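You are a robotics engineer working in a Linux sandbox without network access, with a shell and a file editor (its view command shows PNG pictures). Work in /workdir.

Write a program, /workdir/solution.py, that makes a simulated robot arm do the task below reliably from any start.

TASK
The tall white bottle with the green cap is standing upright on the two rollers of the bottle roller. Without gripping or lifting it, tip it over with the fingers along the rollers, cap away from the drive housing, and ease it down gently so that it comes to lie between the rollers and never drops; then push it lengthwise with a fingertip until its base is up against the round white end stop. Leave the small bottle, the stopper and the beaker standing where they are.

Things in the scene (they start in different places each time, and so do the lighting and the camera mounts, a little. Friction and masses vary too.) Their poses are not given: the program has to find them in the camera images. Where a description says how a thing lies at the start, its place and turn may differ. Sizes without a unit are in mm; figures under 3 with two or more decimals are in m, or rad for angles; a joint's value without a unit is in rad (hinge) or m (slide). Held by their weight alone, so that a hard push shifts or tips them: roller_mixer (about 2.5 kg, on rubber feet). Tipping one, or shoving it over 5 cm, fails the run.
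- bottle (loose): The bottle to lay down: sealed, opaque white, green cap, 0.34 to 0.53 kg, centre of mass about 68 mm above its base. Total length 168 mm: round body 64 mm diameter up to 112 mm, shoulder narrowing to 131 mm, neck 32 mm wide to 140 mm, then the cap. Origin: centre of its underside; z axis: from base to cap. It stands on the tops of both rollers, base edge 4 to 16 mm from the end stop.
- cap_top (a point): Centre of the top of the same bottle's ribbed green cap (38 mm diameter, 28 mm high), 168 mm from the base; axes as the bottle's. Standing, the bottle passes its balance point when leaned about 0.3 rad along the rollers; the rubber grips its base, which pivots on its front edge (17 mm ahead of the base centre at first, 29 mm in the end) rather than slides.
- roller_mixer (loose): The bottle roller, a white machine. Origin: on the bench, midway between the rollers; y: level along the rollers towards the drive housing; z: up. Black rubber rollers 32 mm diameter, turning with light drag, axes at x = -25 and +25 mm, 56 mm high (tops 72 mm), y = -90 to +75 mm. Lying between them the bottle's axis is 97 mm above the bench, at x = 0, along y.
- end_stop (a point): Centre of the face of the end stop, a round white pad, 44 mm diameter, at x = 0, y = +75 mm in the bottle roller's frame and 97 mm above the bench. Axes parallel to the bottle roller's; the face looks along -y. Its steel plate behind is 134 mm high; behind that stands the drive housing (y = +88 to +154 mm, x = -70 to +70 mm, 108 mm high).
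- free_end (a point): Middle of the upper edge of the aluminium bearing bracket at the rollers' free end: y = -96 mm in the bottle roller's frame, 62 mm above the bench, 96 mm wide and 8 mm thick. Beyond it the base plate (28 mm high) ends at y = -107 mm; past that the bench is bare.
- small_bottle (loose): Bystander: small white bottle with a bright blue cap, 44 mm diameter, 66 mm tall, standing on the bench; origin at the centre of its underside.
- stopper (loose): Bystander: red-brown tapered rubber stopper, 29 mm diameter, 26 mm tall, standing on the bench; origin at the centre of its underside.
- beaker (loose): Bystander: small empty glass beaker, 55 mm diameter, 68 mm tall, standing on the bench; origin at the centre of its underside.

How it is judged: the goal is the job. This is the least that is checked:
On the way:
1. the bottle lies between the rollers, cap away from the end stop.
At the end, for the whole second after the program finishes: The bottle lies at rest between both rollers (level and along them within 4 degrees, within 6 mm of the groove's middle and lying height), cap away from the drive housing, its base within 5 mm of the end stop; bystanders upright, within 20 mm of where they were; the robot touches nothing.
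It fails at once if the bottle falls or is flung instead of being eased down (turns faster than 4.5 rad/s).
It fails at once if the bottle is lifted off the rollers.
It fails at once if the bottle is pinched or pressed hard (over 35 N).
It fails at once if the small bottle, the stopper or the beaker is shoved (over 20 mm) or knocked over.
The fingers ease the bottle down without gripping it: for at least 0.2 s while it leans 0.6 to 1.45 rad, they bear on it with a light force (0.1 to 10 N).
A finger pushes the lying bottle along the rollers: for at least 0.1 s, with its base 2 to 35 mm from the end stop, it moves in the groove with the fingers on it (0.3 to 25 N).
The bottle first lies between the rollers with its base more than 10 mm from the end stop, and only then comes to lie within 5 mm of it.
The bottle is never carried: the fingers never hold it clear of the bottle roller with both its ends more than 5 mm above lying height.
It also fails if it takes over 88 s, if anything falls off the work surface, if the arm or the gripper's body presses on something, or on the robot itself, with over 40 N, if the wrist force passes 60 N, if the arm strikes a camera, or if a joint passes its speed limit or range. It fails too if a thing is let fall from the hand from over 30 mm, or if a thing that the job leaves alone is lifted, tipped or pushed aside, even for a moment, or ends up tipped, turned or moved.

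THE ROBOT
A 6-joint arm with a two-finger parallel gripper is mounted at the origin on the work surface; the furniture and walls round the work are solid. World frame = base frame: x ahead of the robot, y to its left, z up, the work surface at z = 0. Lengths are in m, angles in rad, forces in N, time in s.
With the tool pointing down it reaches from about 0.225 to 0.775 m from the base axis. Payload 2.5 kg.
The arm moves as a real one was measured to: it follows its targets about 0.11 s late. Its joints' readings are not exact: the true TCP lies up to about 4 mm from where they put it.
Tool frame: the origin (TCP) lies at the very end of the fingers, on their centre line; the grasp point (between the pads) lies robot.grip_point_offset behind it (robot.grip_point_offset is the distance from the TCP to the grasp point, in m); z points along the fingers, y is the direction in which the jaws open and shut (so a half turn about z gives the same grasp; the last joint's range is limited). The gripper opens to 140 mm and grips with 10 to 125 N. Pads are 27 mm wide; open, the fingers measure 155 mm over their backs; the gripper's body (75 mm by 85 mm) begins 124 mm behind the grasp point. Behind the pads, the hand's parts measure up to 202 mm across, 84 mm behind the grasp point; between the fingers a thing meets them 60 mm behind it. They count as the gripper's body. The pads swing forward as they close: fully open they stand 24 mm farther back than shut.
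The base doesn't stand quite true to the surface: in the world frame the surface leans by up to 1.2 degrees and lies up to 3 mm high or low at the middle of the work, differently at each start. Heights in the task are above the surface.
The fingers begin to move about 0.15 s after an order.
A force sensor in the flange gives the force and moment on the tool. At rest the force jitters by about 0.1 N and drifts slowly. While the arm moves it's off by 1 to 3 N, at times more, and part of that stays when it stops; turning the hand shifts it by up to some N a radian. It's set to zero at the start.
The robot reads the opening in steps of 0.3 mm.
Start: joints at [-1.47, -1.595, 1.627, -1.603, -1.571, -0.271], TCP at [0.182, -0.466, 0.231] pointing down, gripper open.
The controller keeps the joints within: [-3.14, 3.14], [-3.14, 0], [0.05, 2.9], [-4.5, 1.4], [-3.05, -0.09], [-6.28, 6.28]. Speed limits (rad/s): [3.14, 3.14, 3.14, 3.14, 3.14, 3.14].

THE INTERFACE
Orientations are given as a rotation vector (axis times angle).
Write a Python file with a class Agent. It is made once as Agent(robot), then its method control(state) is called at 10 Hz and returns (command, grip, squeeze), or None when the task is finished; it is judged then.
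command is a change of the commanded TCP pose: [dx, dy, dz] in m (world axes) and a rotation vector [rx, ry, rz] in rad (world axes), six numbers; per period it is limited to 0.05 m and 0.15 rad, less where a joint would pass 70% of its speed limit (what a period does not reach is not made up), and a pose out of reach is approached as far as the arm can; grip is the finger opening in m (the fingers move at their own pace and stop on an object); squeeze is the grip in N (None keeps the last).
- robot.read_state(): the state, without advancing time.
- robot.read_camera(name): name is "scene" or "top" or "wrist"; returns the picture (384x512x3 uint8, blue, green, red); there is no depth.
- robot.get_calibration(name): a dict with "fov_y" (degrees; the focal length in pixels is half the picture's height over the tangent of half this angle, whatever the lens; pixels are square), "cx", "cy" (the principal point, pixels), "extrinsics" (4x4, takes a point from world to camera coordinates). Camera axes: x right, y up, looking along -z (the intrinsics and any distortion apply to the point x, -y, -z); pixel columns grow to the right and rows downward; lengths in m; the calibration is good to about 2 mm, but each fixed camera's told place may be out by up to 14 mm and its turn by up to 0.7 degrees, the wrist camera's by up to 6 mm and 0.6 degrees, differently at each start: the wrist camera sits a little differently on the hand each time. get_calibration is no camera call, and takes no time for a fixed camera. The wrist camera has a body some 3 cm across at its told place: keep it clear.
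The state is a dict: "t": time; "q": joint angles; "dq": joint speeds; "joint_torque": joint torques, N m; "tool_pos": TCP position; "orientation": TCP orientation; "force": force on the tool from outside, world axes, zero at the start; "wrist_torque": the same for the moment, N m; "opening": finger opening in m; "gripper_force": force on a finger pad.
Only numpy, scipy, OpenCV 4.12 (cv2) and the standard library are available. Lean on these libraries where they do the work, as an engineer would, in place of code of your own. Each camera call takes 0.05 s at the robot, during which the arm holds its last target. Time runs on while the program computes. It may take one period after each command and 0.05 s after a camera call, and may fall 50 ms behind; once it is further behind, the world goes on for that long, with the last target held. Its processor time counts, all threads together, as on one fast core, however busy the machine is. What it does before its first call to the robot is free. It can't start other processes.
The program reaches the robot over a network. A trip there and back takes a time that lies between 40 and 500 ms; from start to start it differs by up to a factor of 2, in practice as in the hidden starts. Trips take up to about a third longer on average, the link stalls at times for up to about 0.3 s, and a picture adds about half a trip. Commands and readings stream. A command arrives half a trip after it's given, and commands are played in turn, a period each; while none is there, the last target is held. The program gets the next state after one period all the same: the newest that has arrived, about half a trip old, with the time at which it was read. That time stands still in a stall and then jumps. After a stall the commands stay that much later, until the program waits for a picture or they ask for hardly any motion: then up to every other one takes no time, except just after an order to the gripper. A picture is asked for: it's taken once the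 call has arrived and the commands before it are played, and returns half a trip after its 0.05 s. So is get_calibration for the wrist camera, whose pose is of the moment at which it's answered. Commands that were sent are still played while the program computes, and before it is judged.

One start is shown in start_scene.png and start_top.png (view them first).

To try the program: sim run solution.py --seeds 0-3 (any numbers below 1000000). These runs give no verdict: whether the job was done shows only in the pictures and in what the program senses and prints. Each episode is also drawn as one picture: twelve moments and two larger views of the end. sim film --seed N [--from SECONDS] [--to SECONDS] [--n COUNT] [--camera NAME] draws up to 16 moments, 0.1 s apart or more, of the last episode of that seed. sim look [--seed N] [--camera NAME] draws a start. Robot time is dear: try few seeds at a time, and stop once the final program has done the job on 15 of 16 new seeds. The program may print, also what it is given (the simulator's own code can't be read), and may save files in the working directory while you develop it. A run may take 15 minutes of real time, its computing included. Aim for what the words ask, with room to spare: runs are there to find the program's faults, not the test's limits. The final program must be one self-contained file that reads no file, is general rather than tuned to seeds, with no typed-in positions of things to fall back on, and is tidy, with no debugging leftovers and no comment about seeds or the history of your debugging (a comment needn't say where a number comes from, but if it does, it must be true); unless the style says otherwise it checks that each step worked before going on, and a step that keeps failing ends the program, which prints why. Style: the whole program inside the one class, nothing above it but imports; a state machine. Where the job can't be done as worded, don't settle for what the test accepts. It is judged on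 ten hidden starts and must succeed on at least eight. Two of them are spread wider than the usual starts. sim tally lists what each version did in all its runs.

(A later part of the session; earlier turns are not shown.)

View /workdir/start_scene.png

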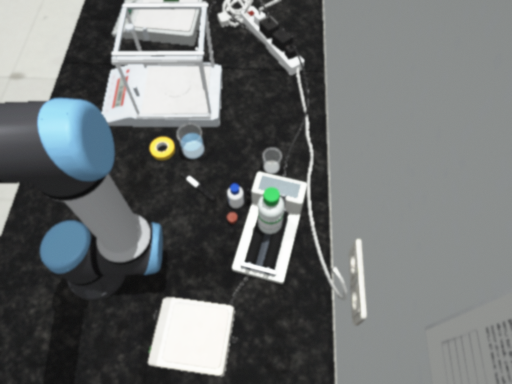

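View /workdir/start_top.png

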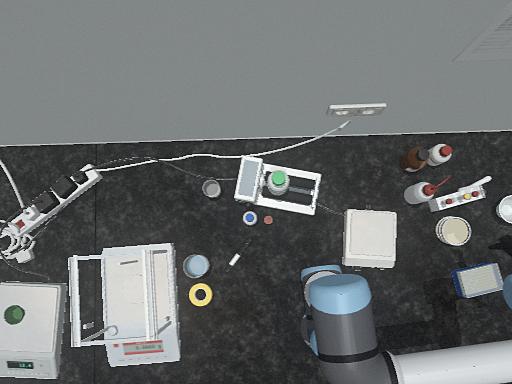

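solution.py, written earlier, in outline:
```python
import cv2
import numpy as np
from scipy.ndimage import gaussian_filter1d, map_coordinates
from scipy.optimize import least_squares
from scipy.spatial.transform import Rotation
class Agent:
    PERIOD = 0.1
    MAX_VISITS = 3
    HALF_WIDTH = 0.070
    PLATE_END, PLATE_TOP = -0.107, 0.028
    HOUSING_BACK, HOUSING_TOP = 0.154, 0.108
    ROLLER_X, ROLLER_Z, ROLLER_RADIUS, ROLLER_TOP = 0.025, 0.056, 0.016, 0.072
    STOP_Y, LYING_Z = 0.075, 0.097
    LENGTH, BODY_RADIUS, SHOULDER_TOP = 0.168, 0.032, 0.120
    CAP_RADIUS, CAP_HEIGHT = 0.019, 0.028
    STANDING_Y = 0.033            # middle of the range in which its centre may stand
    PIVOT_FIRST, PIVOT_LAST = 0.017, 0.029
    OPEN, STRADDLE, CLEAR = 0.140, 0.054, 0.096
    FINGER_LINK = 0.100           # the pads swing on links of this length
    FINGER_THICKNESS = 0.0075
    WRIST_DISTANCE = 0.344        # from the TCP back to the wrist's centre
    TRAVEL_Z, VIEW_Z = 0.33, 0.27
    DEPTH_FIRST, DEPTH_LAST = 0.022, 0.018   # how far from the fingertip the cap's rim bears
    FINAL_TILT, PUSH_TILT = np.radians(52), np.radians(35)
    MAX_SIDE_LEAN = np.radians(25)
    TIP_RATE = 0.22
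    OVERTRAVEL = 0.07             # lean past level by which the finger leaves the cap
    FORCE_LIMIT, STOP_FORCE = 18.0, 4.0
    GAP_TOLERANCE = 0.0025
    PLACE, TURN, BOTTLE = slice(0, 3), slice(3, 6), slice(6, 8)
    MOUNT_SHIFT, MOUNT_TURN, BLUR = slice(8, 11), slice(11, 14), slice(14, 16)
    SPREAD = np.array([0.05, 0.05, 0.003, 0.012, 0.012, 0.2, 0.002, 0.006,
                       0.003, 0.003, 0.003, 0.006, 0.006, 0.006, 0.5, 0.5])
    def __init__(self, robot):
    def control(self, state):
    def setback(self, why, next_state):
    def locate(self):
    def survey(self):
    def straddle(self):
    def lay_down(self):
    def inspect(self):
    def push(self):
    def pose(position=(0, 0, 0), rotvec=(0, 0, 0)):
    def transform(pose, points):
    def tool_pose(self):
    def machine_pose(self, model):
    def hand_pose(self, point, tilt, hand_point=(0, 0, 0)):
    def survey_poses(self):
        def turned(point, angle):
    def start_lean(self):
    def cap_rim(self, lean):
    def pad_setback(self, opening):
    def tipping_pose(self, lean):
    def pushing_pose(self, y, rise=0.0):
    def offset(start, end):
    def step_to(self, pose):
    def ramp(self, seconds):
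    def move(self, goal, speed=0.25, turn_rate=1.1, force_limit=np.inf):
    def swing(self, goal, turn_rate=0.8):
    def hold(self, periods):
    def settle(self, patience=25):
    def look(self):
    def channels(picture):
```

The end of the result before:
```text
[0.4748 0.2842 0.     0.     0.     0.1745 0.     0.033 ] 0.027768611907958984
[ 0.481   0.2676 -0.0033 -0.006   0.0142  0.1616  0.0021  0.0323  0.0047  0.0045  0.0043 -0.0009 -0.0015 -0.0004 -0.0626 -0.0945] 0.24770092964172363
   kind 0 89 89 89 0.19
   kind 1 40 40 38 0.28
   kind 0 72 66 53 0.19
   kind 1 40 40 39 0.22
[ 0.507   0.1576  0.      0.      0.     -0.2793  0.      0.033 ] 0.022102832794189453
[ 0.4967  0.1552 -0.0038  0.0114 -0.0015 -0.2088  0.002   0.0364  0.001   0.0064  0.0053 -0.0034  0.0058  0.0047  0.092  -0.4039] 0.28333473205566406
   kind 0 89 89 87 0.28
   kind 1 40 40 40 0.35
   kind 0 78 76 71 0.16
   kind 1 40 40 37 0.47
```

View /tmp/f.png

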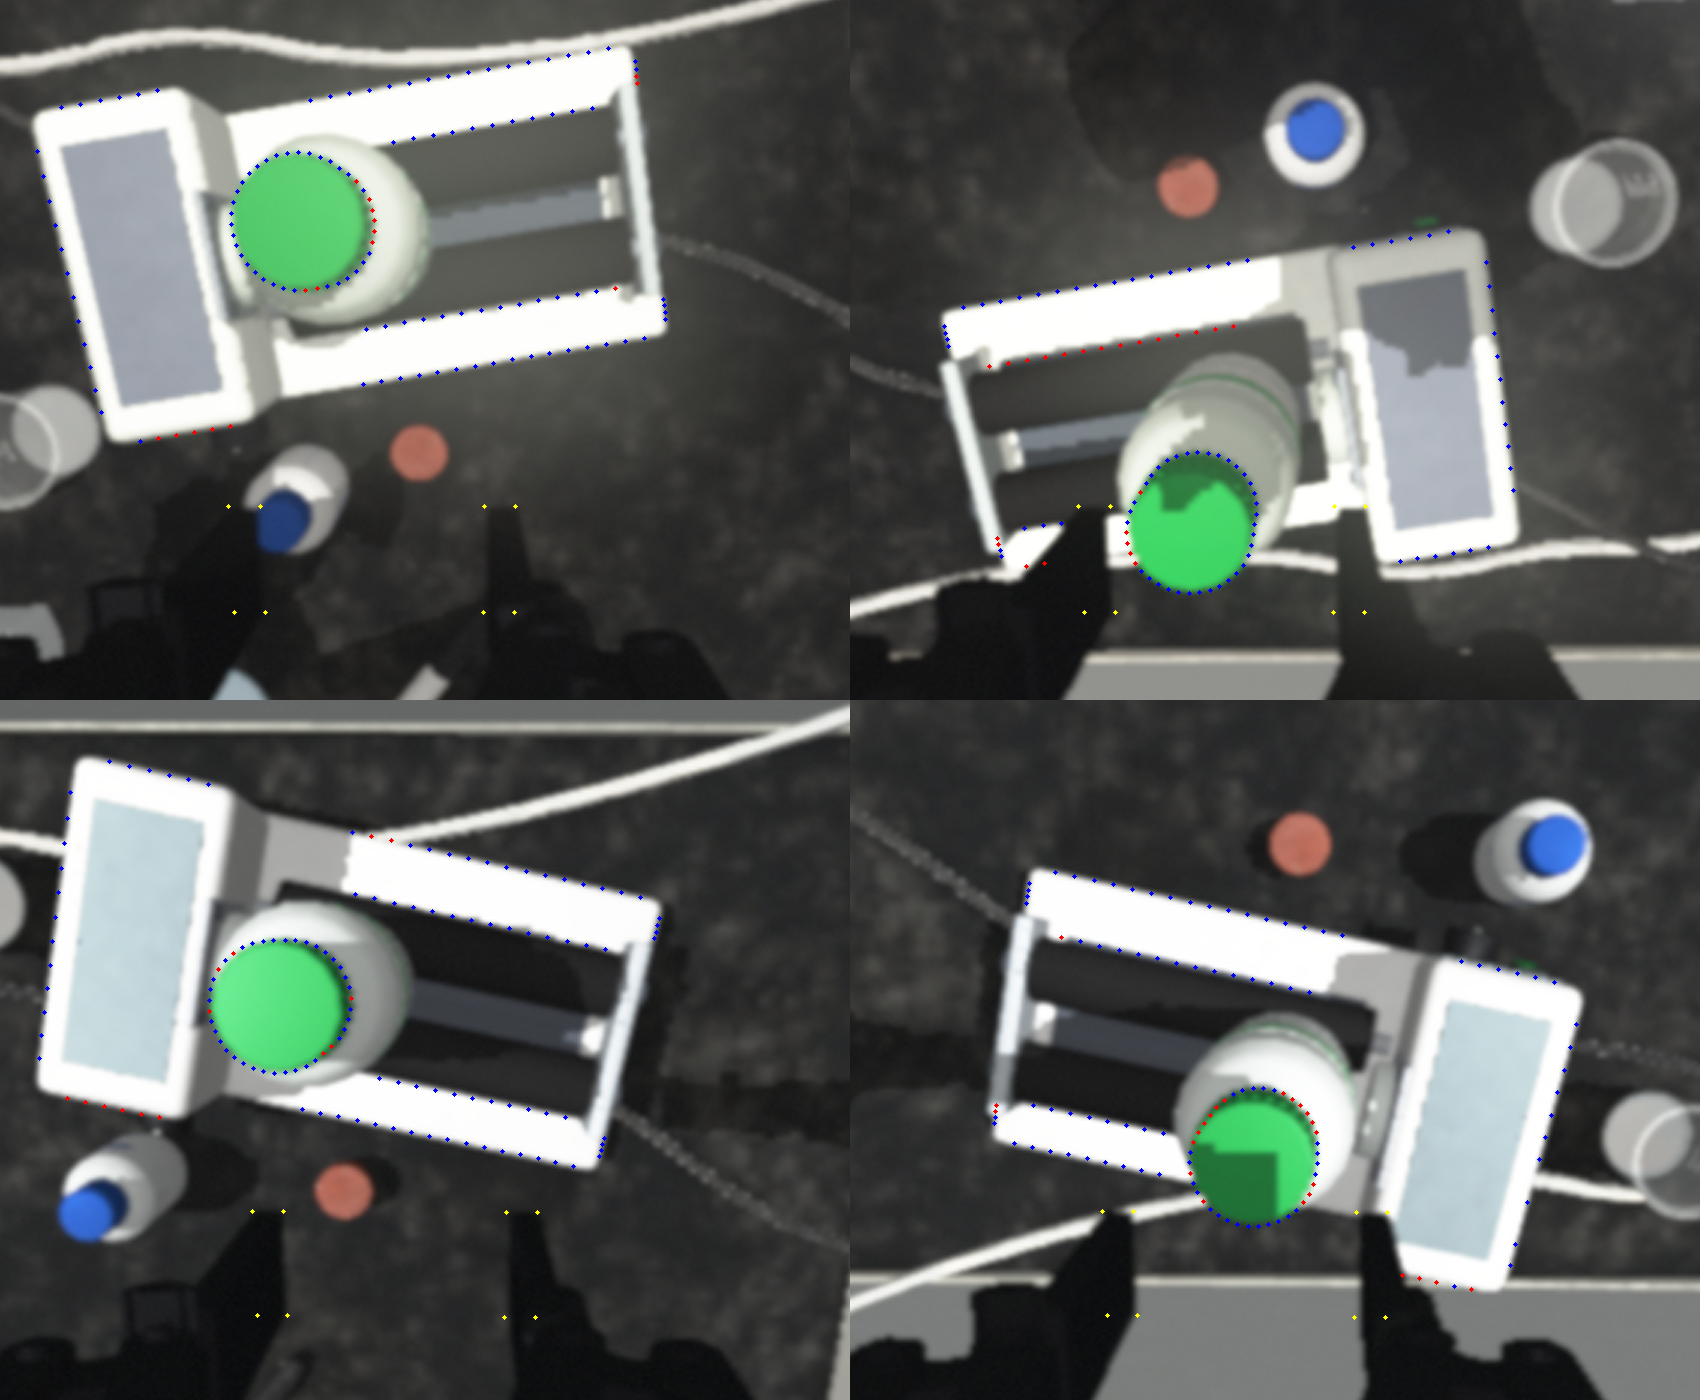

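```bash
cd /workdir; cat > kin.py <<'E'
import numpy as np
from solution import Agent
from scipy.optimize import least_squares
np.set_printoptions(precision=3,suppress=True,linewidth=170)
D=[.1625,0,0,.1333,.0997,.0996+.244];A=[0,-.425,-.3922,0,0,0];AL=[np.pi/2,0,0,np.pi/2,-np.pi/2,0]
def fk(q):
    T=np.diag([-1.,-1,1,1]);F=[]
    for i in range(6):
        c,s,ca,sa=np.cos(q[i]),np.sin(q[i]),np.cos(AL[i]),np.sin(AL[i])
        T=T@np.array([[c,-s*ca,s*sa,A[i]*c],[s,c*ca,-c*sa,A[i]*s],[0,sa,ca,D[i]],[0,0,0,1]]);F.append(T)
    F[-1]=F[-1]@Agent.pose(rotvec=(0,0,OFF));return F
OFF=0
q0=np.array([-1.4703,-1.5945,1.6272,-1.6035,-1.5708,-0.2713])
o=Agent.offset(fk(q0)[-1],Agent.pose([0.1817,-0.4658,0.2312],[2.5938,-1.7726,0]));print(o);OFF=-o[5]
def ik(T,q):return least_squares(lambda q:Agent.offset(fk(q)[-1],T),q).x
def seg(p,a,b):t=np.clip((p-a)@(b-a)/((b-a)@(b-a)),0,1);return np.linalg.norm(p-a-t*(b-a))
for x,y,yaw in [(.49,.155,-12),(.48,.27,10),(.52,.03,20),(.45,.03,-20),(.52,.35,20),(.45,.35,-20)]:
    a=Agent(None);a.model=np.zeros(16);a.model[:2]=x,y;a.model[5]=np.radians(yaw);a.model[7]=.033
    q=np.array([.2,-1.5,1.4,-1.45,-1.57,-2.9]);print(x,y,yaw)
    for n,T in [(l,a.tipping_pose(l)[0]) for l in (0,.8,1.64)]+[('p',a.pushing_pose(-.17))]:
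        q=ik(T,q);F=fk(q);cam=a.transform(T,(.071,.017,-.223));zz=F[1][:3,2]
        print('  ',n,q,'tcp',T[:3,3],'wrist',F[4][:3,3],'w1',F[3][:3,3],F[2][:3,3],'cam',cam,'cam-forearm %.3f cam-w1 %.3f'%(seg(cam,F[1][:3,3],F[2][:3,3]),seg(cam,F[2][:3,3],F[3][:3,3])))
E
python3 kin.py
cat > devtail.py <<'E'


import pickle, time
Base = Agent
class Agent(Base):
    def __init__(s, robot):
        super().__init__(robot); s.log=[]; s.views=[]; s.pics=[]; s.last=None
        np.set_printoptions(precision=4,suppress=True,linewidth=170)
    def channels(s,p):
        s.pics.append(p); return Base.channels(p)
    def look(s):
        v=yield from super().look(); s.views.append((s.pics[-1],v['tool'],s.running.__name__)); return v
    def control(s,st):
        r=super().control(st); n=s.running.__name__
        s.log.append((n,st,s.target.copy(),s.grip))
        if n!=s.last:
            s.last=n; print('%.1f'%st['t'],n, s.model if n=='straddle' else '')
        if r is None or len(s.log)%100==0:
            pickle.dump(dict(log=s.log,views=s.views,top=s.pics[0],model=s.model,camera=s.camera),open('d/r_%d.pkl'%(s.pics[0].sum()%100000),'wb'))
        if r is None: print('saved',s.pics[0].sum()%100000)
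        return r
E
cat solution.py devtail.py > dev.py
```

```text
[ 0.001  0.     0.     0.    -0.     1.571]
0.49 0.155 -12
   0 [ 0.121 -1.506  1.576 -1.641 -1.571 -2.811] tcp [0.499 0.195 0.216] wrist [0.499 0.195 0.559] w1 [0.4   0.183 0.559] [0.416 0.051 0.559] cam [0.433 0.226 0.439] cam-forearm 0.214 cam-w1 0.132
   0.8 [-0.413 -1.605  1.794 -1.532 -1.149 -3.422] tcp [0.474 0.092 0.186] wrist [ 0.482 -0.066  0.491] w1 [ 0.393 -0.027  0.513] [ 0.339 -0.149  0.513] cam [0.412 0.015 0.399] cam-forearm 0.213 cam-w1 0.124
   1.64 [-0.68  -1.281  1.841 -1.362 -0.975 -3.987] tcp [0.46  0.048 0.088] wrist [ 0.492 -0.226  0.292] w1 [ 0.437 -0.181  0.361] [ 0.353 -0.285  0.361] cam [ 0.413 -0.12   0.245] cam-forearm 0.211 cam-w1 0.134
   p [-0.678 -1.392  1.826 -1.492 -1.159 -3.789] tcp [ 0.453 -0.017  0.093] wrist [ 0.487 -0.221  0.367] w1 [ 0.42  -0.167  0.416] [ 0.336 -0.27   0.416] cam [ 0.409 -0.13   0.293] cam-forearm 0.200 cam-w1 0.128
0.48 0.27 10
   0 [ 0.343 -1.433  1.495 -1.633 -1.571 -2.973] tcp [0.473 0.31  0.216] wrist [0.473 0.31  0.559] w1 [0.379 0.277 0.559] [0.424 0.151 0.559] cam [0.4   0.315 0.439] cam-forearm 0.205 cam-w1 0.128
   0.8 [-0.174 -1.596  1.826 -1.736 -1.103 -3.482] tcp [0.494 0.206 0.185] wrist [0.487 0.05  0.491] w1 [0.389 0.067 0.498] [ 0.366 -0.064  0.498] cam [0.416 0.111 0.385] cam-forearm 0.214 cam-w1 0.124
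   1.64 [-0.504 -1.396  2.056 -1.75  -0.745 -3.928] tcp [0.505 0.162 0.088] wrist [ 0.478 -0.111  0.294] w1 [ 0.4   -0.069  0.34 ] [ 0.336 -0.185  0.34 ] cam [ 0.415 -0.005  0.225] cam-forearm 0.228 cam-w1 0.132
   p [-0.489 -1.485  1.998 -1.838 -0.979 -3.821] tcp [0.511 0.097 0.093] wrist [ 0.482 -0.105  0.369] w1 [ 0.396 -0.06   0.394] [ 0.334 -0.178  0.394] cam [ 0.419 -0.025  0.271] cam-forearm 0.213 cam-w1 0.129
0.52 0.03 20
   0 [-0.13  -1.566  1.638 -1.643 -1.571 -3.62 ] tcp [0.506 0.069 0.216] wrist [0.506 0.069 0.559] w1 [0.407 0.081 0.559] [ 0.39  -0.051  0.559] cam [0.433 0.06  0.439] cam-forearm 0.170 cam-w1 0.124
   0.8 [-0.584 -1.403  1.578 -1.484 -1.14  -4.086] tcp [ 0.547 -0.03   0.186] wrist [ 0.535 -0.194  0.487] w1 [ 0.455 -0.141  0.513] [ 0.381 -0.252  0.513] cam [ 0.467 -0.14   0.377] cam-forearm 0.196 cam-w1 0.137
   1.64 [-0.81  -1.091  1.606 -1.367 -0.838 -4.375] tcp [ 0.569 -0.072  0.089] wrist [ 0.519 -0.352  0.281] w1 [ 0.467 -0.297  0.347] [ 0.37  -0.389  0.347] cam [ 0.464 -0.244  0.209] cam-forearm 0.221 cam-w1 0.148
   p [-0.798 -1.163  1.573 -1.561 -0.993 -4.299] tcp [ 0.58  -0.136  0.093] wrist [ 0.528 -0.35   0.356] w1 [ 0.464 -0.285  0.396] [ 0.369 -0.378  0.396] cam [ 0.474 -0.271  0.252] cam-forearm 0.208 cam-w1 0.145
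0.45 0.03 -20
   0 [-0.142 -1.668  1.735 -1.638 -1.571 -2.934] tcp [0.464 0.069 0.216] wrist [0.464 0.069 0.559] w1 [0.365 0.083 0.559] [ 0.347 -0.049  0.559] cam [0.403 0.109 0.439] cam-forearm 0.207 cam-w1 0.129
   0.8 [-0.704 -1.625  1.789 -1.37  -1.221 -3.608] tcp [ 0.423 -0.03   0.186] wrist [ 0.435 -0.194  0.487] w1 [ 0.364 -0.134  0.523] [ 0.277 -0.235  0.523] cam [ 0.368 -0.104  0.402] cam-forearm 0.201 cam-w1 0.125
   1.64 [-0.897 -1.193  1.72  -1.182 -1.166 -4.104] tcp [ 0.401 -0.072  0.089] wrist [ 0.451 -0.352  0.281] w1 [ 0.413 -0.304  0.36 ] [ 0.309 -0.388  0.36 ] cam [ 0.368 -0.243  0.245] cam-forearm 0.193 cam-w1 0.138
   p [-0.909 -1.31   1.721 -1.328 -1.303 -3.909] tcp [ 0.39  -0.136  0.093] wrist [ 0.442 -0.35   0.356] w1 [ 0.393 -0.288  0.416] [ 0.288 -0.37   0.416] cam [ 0.361 -0.253  0.294] cam-forearm 0.184 cam-w1 0.131
0.52 0.35 20
   0 [ 0.444 -1.255  1.274 -1.589 -1.571 -3.046] tcp [0.506 0.389 0.216] wrist [0.506 0.389 0.559] w1 [0.416 0.346 0.559] [0.473 0.225 0.559] cam [0.433 0.38  0.439] cam-forearm 0.200 cam-w1 0.127
   0.8 [-0.014 -1.442  1.699 -1.859 -1.072 -3.45 ] tcp [0.547 0.29  0.186] wrist [0.535 0.126 0.487] w1 [0.436 0.127 0.484] [ 0.434 -0.006  0.484] cam [0.467 0.18  0.377] cam-forearm 0.217 cam-w1 0.124
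   1.64 [-0.321 -1.286  2.042 -2.119 -0.609 -3.707] tcp [0.569 0.248 0.089] wrist [ 0.519 -0.032  0.281] w1 [ 0.426 -0.001  0.301] [ 0.384 -0.128  0.301] cam [0.464 0.076 0.209] cam-forearm 0.238 cam-w1 0.127
   p [-0.313 -1.368  1.955 -2.095 -0.874 -3.709] tcp [0.58  0.184 0.093] wrist [ 0.528 -0.03   0.356] w1 [0.433 0.    0.362] [ 0.392 -0.127  0.362] cam [0.474 0.049 0.252] cam-forearm 0.223 cam-w1 0.127
0.45 0.35 -20
   0 [ 0.475 -1.336  1.379 -1.613 -1.571 -2.318] tcp [0.464 0.389 0.216] wrist [0.464 0.389 0.559] w1 [0.375 0.343 0.559] [0.436 0.224 0.559] cam [0.403 0.429 0.439] cam-forearm 0.240 cam-w1 0.151
   0.8 [-0.017 -1.685  1.923 -1.761 -1.073 -2.868] tcp [0.423 0.29  0.186] wrist [0.435 0.126 0.487] w1 [0.335 0.128 0.492] [ 0.333 -0.006  0.492] cam [0.368 0.216 0.402] cam-forearm 0.242 cam-w1 0.131
   1.64 [-0.37  -1.463  2.132 -1.583 -0.785 -3.655] tcp [0.401 0.248 0.089] wrist [ 0.451 -0.032  0.281] w1 [ 0.378 -0.003  0.342] [ 0.329 -0.128  0.342] cam [0.368 0.077 0.245] cam-forearm 0.229 cam-w1 0.126
   p [-0.374 -1.597  2.098 -1.621 -1.016 -3.414] tcp [0.39  0.184 0.093] wrist [ 0.442 -0.03   0.356] w1 [0.359 0.002 0.399] [ 0.31  -0.122  0.399] cam [0.361 0.067 0.294] cam-forearm 0.222 cam-w1 0.124
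```

```bash
cd /workdir; sim run dev.py --seeds 2
```

```text
seed 2: ran (41.24 s, 0.68 s of it while the program computed)
  peaks (forces smoothed over 0.04 s; joint_speed as a share of its limit): {'wrist_N': 44.56, 'joint_speed': 0.34}
  printed:
    0.0 locate 
    4.0 survey 
    11.1 straddle [ 0.4965  0.1552 -0.0037  0.013   0.001  -0.2106  0.0016  0.0358  0.0005  0.0057  0.0051 -0.002   0.0052  0.0007  0.0928 -0.2625]
    13.7 s: a finger struck the cap
    13.7 survey 
    24.1 straddle [ 0.4964  0.1551 -0.0039  0.0101  0.0037 -0.2107  0.0027  0.0351  0.0006  0.0065  0.0054 -0.0042  0.005   0.0013 -0.0013 -0.4418]
    26.8 s: a finger struck the cap
    26.8 survey 
    37.1 straddle [ 0.4964  0.1551 -0.0037  0.0123  0.0035 -0.2107  0.0039  0.0356  0.0007  0.0064  0.0052 -0.0038  0.0053  0.001  -0.038  -0.495 ]
    39.8 s: a finger struck the cap
    Giving up: a finger struck the cap
    saved 49136
seed 2 drawn, picture: /workdir/pics/film_4_2.png
1 run
```

View /workdir/pics/film_4_2.png

```bash
cd /workdir; cat > lg.py <<'E'
import pickle,sys,numpy as np
from solution import Agent
np.set_printoptions(precision=2,suppress=True,linewidth=170)
d=pickle.load(open(f'd/r_{sys.argv[1]}.pkl','rb'));a=Agent(None);M=np.linalg.inv(a.machine_pose(d['model']))
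for n,s,T,g in d['log'][::int(sys.argv[4]) if len(sys.argv)>4 else 1]:
    if float(sys.argv[2])<=s['t']<=float(sys.argv[3]): print('%.2f'%s['t'],n,a.transform(M,T[:3,3])*1e3,a.transform(M,s['tool_pos'])*1e3,'F',M[:3,:3]@s['force'],'%.1f %.1f %.2f'%(g*1e3,s['opening']*1e3,s['gripper_force']))
E
python3 lg.py 49136 11 15; sim film --seed 2 --from 12.4 --to 14.2 --n 8 --camera wrist
```

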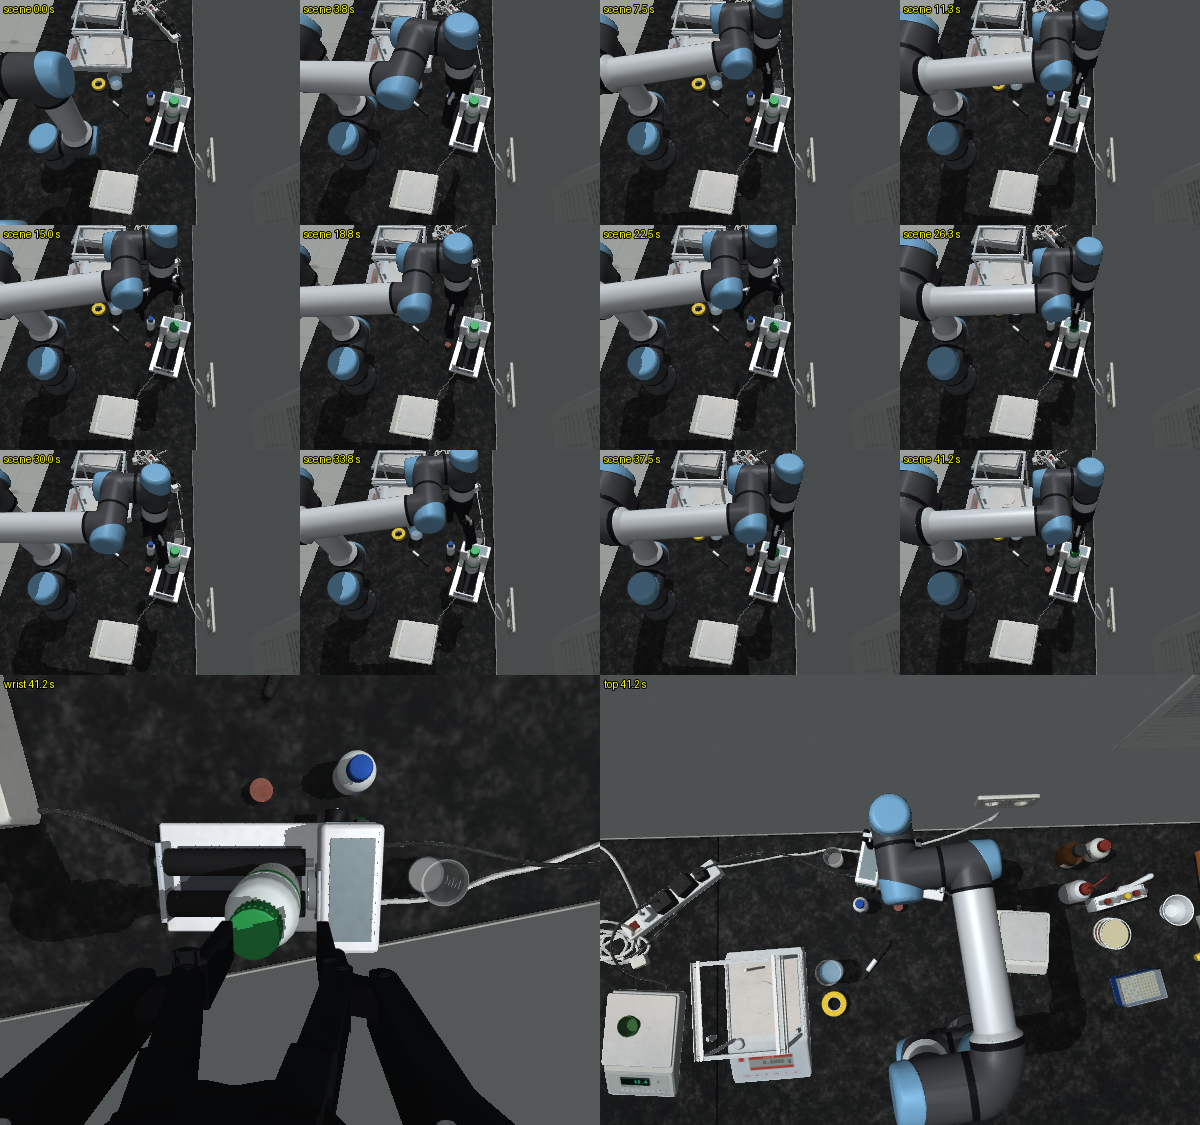

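```text
11.07 straddle [  9.35  39.   280.74] [ 10.11  37.82 283.31] F [-2.04 -0.78 -0.14] 54.0 140.0 0.00
11.38 straddle [  7.81  41.38 275.6 ] [ 10.11  37.82 283.31] F [-1.77 -0.66 -0.28] 54.0 140.0 0.00
11.47 straddle [  5.52  44.94 267.88] [  9.91  38.23 282.56] F [-1.98 -1.38  0.4 ] 54.0 140.0 0.00
11.58 straddle [  3.22  48.51 260.17] [  8.95  39.77 279.18] F [-1.46 -0.85 -1.47] 54.0 124.1 0.00
11.68 straddle [  1.69  50.88 255.03] [  7.26  42.44 273.43] F [-1.97 -1.65 -0.35] 54.0 99.0 0.00
11.78 straddle [  0.92  52.07 252.46] [  5.02  45.83 266.01] F [-1.41 -1.08  0.95] 54.0 73.9 0.00
11.88 straddle [  0.92  52.07 252.46] [  3.08  48.68 259.72] F [-1.61 -1.05  0.32] 54.0 54.6 0.00
11.98 straddle [  0.92  52.07 252.46] [  1.56  50.97 254.75] F [-2.29 -0.61  0.65] 54.0 53.9 0.00
12.07 straddle [  0.92  52.07 252.46] [  0.99  51.84 252.89] F [-1.45 -1.08 -0.66] 54.0 53.9 0.00
12.18 straddle [  0.92  52.06 251.97] [  0.91  52.04 252.5 ] F [-1.62 -0.85 -0.29] 54.0 53.9 0.00
12.28 straddle [  0.93  52.05 250.98] [  0.92  52.07 252.47] F [-1.77 -1.17 -0.19] 54.0 53.9 0.00
12.38 straddle [  0.94  52.04 249.5 ] [  0.94  52.07 252.31] F [-1.6  -0.78 -0.25] 54.0 53.9 0.00
12.48 straddle [  0.95  52.01 247.53] [  0.94  52.06 251.67] F [-1.51 -1.32 -0.26] 54.0 53.9 0.00
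12.58 straddle [  0.97  51.99 245.06] [  0.95  52.05 250.57] F [-1.8  -1.43 -0.41] 54.0 53.9 0.00
12.68 straddle [  0.98  51.96 242.59] [  0.96  52.04 249.12] F [-2.18 -1.4   0.4 ] 54.0 53.9 0.00
12.78 straddle [  1.    51.93 240.13] [  0.97  52.01 247.07] F [-1.89 -0.35  0.15] 54.0 53.9 0.00
12.88 straddle [  1.01  51.9  237.66] [  0.97  51.99 244.46] F [-2.35 -0.65  0.36] 54.0 53.9 0.00
12.98 straddle [  1.03  51.88 235.2 ] [  0.99  51.96 242.01] F [-1.96 -1.42 -0.16] 54.0 53.9 0.00
13.08 straddle [  1.04  51.85 232.73] [  1.    51.93 239.55] F [-1.65 -0.92 -0.34] 54.0 53.9 0.00
13.18 straddle [  1.03  51.87 234.92] [  1.44  51.85 237.91] F [-4.13 -2.97 18.8 ] 54.0 53.9 9.47
13.28 straddle [  1.    51.92 239.31] [  2.26  51.81 237.33] F [-6.19 -4.24 40.88] 54.0 53.9 20.37
13.38 straddle [  0.96  52.   245.88] [  2.63  51.78 237.34] F [-5.29 -4.5  39.34] 54.0 53.9 19.69
13.48 straddle [  0.94  52.05 250.27] [  1.81  51.85 238.18] F [-2.44 -2.04  8.79] 54.0 53.9 4.29
13.57 straddle [  0.92  52.07 252.46] [  0.94  51.89 240.46] F [-2.3  -1.08 -1.32] 54.0 53.9 0.00
13.68 survey [ -0.87  51.76 253.39] [  1.    52.01 245.91] F [-1.04 -0.65 -0.44] 140.0 53.9 0.00
13.78 survey [ -4.44  51.15 255.26] [  1.    52.07 250.29] F [-1.48 -0.92 -0.77] 140.0 53.9 0.00
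13.88 survey [ -9.81  50.22 258.06] [  0.42  51.98 252.37] F [-1.63 -0.55 -0.52] 140.0 53.9 0.00
13.98 survey [-16.97  48.99 261.8 ] [ -1.74  51.59 253.73] F [-1.77 -0.18 -0.83] 140.0 68.1 0.00
14.08 survey [-25.91  47.45 266.47] [ -5.61  50.92 255.78] F [-1.25 -0.6  -0.28] 140.0 92.9 0.00
14.18 survey [-34.85  45.91 271.13] [-11.26  49.96 258.73] F [-1.51 -0.68  0.3 ] 140.0 118.0 0.00
14.28 survey [-43.8   44.37 275.8 ] [-18.7   48.67 262.59] F [-2.34 -0.22 -0.56] 140.0 139.3 0.00
14.38 survey [-52.74  42.84 280.47] [-27.33  47.21 267.21] F [-1.5  -0.47 -0.94] 140.0 140.0 0.00
14.47 survey [-59.89  41.6  284.21] [-35.49  45.82 271.5 ] F [-2.12 -0.98 -0.14] 140.0 140.0 0.00
14.57 survey [-65.26  40.68 287.01] [-44.42  44.28 276.19] F [-3.21  0.56  0.12] 140.0 140.0 0.00
14.68 survey [-68.84  40.07 288.87] [-53.54  42.73 280.99] F [-2.18 -0.22 -0.1 ] 140.0 140.0 0.00
14.78 survey [-70.63  39.76 289.81] [-60.38  41.55 284.58] F [-3.36 -0.08  0.07] 140.0 140.0 0.00
14.88 survey [-70.63  38.85 289.72] [-65.11  40.73 287.04] F [-2.18 -0.04 -0.19] 140.0 140.0 0.00
14.98 survey [-70.63  37.03 289.53] [-68.77  40.1  288.94] F [-3.17  0.1   0.13] 140.0 140.0 0.00
picture: /workdir/pics/part_0_2.png
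```

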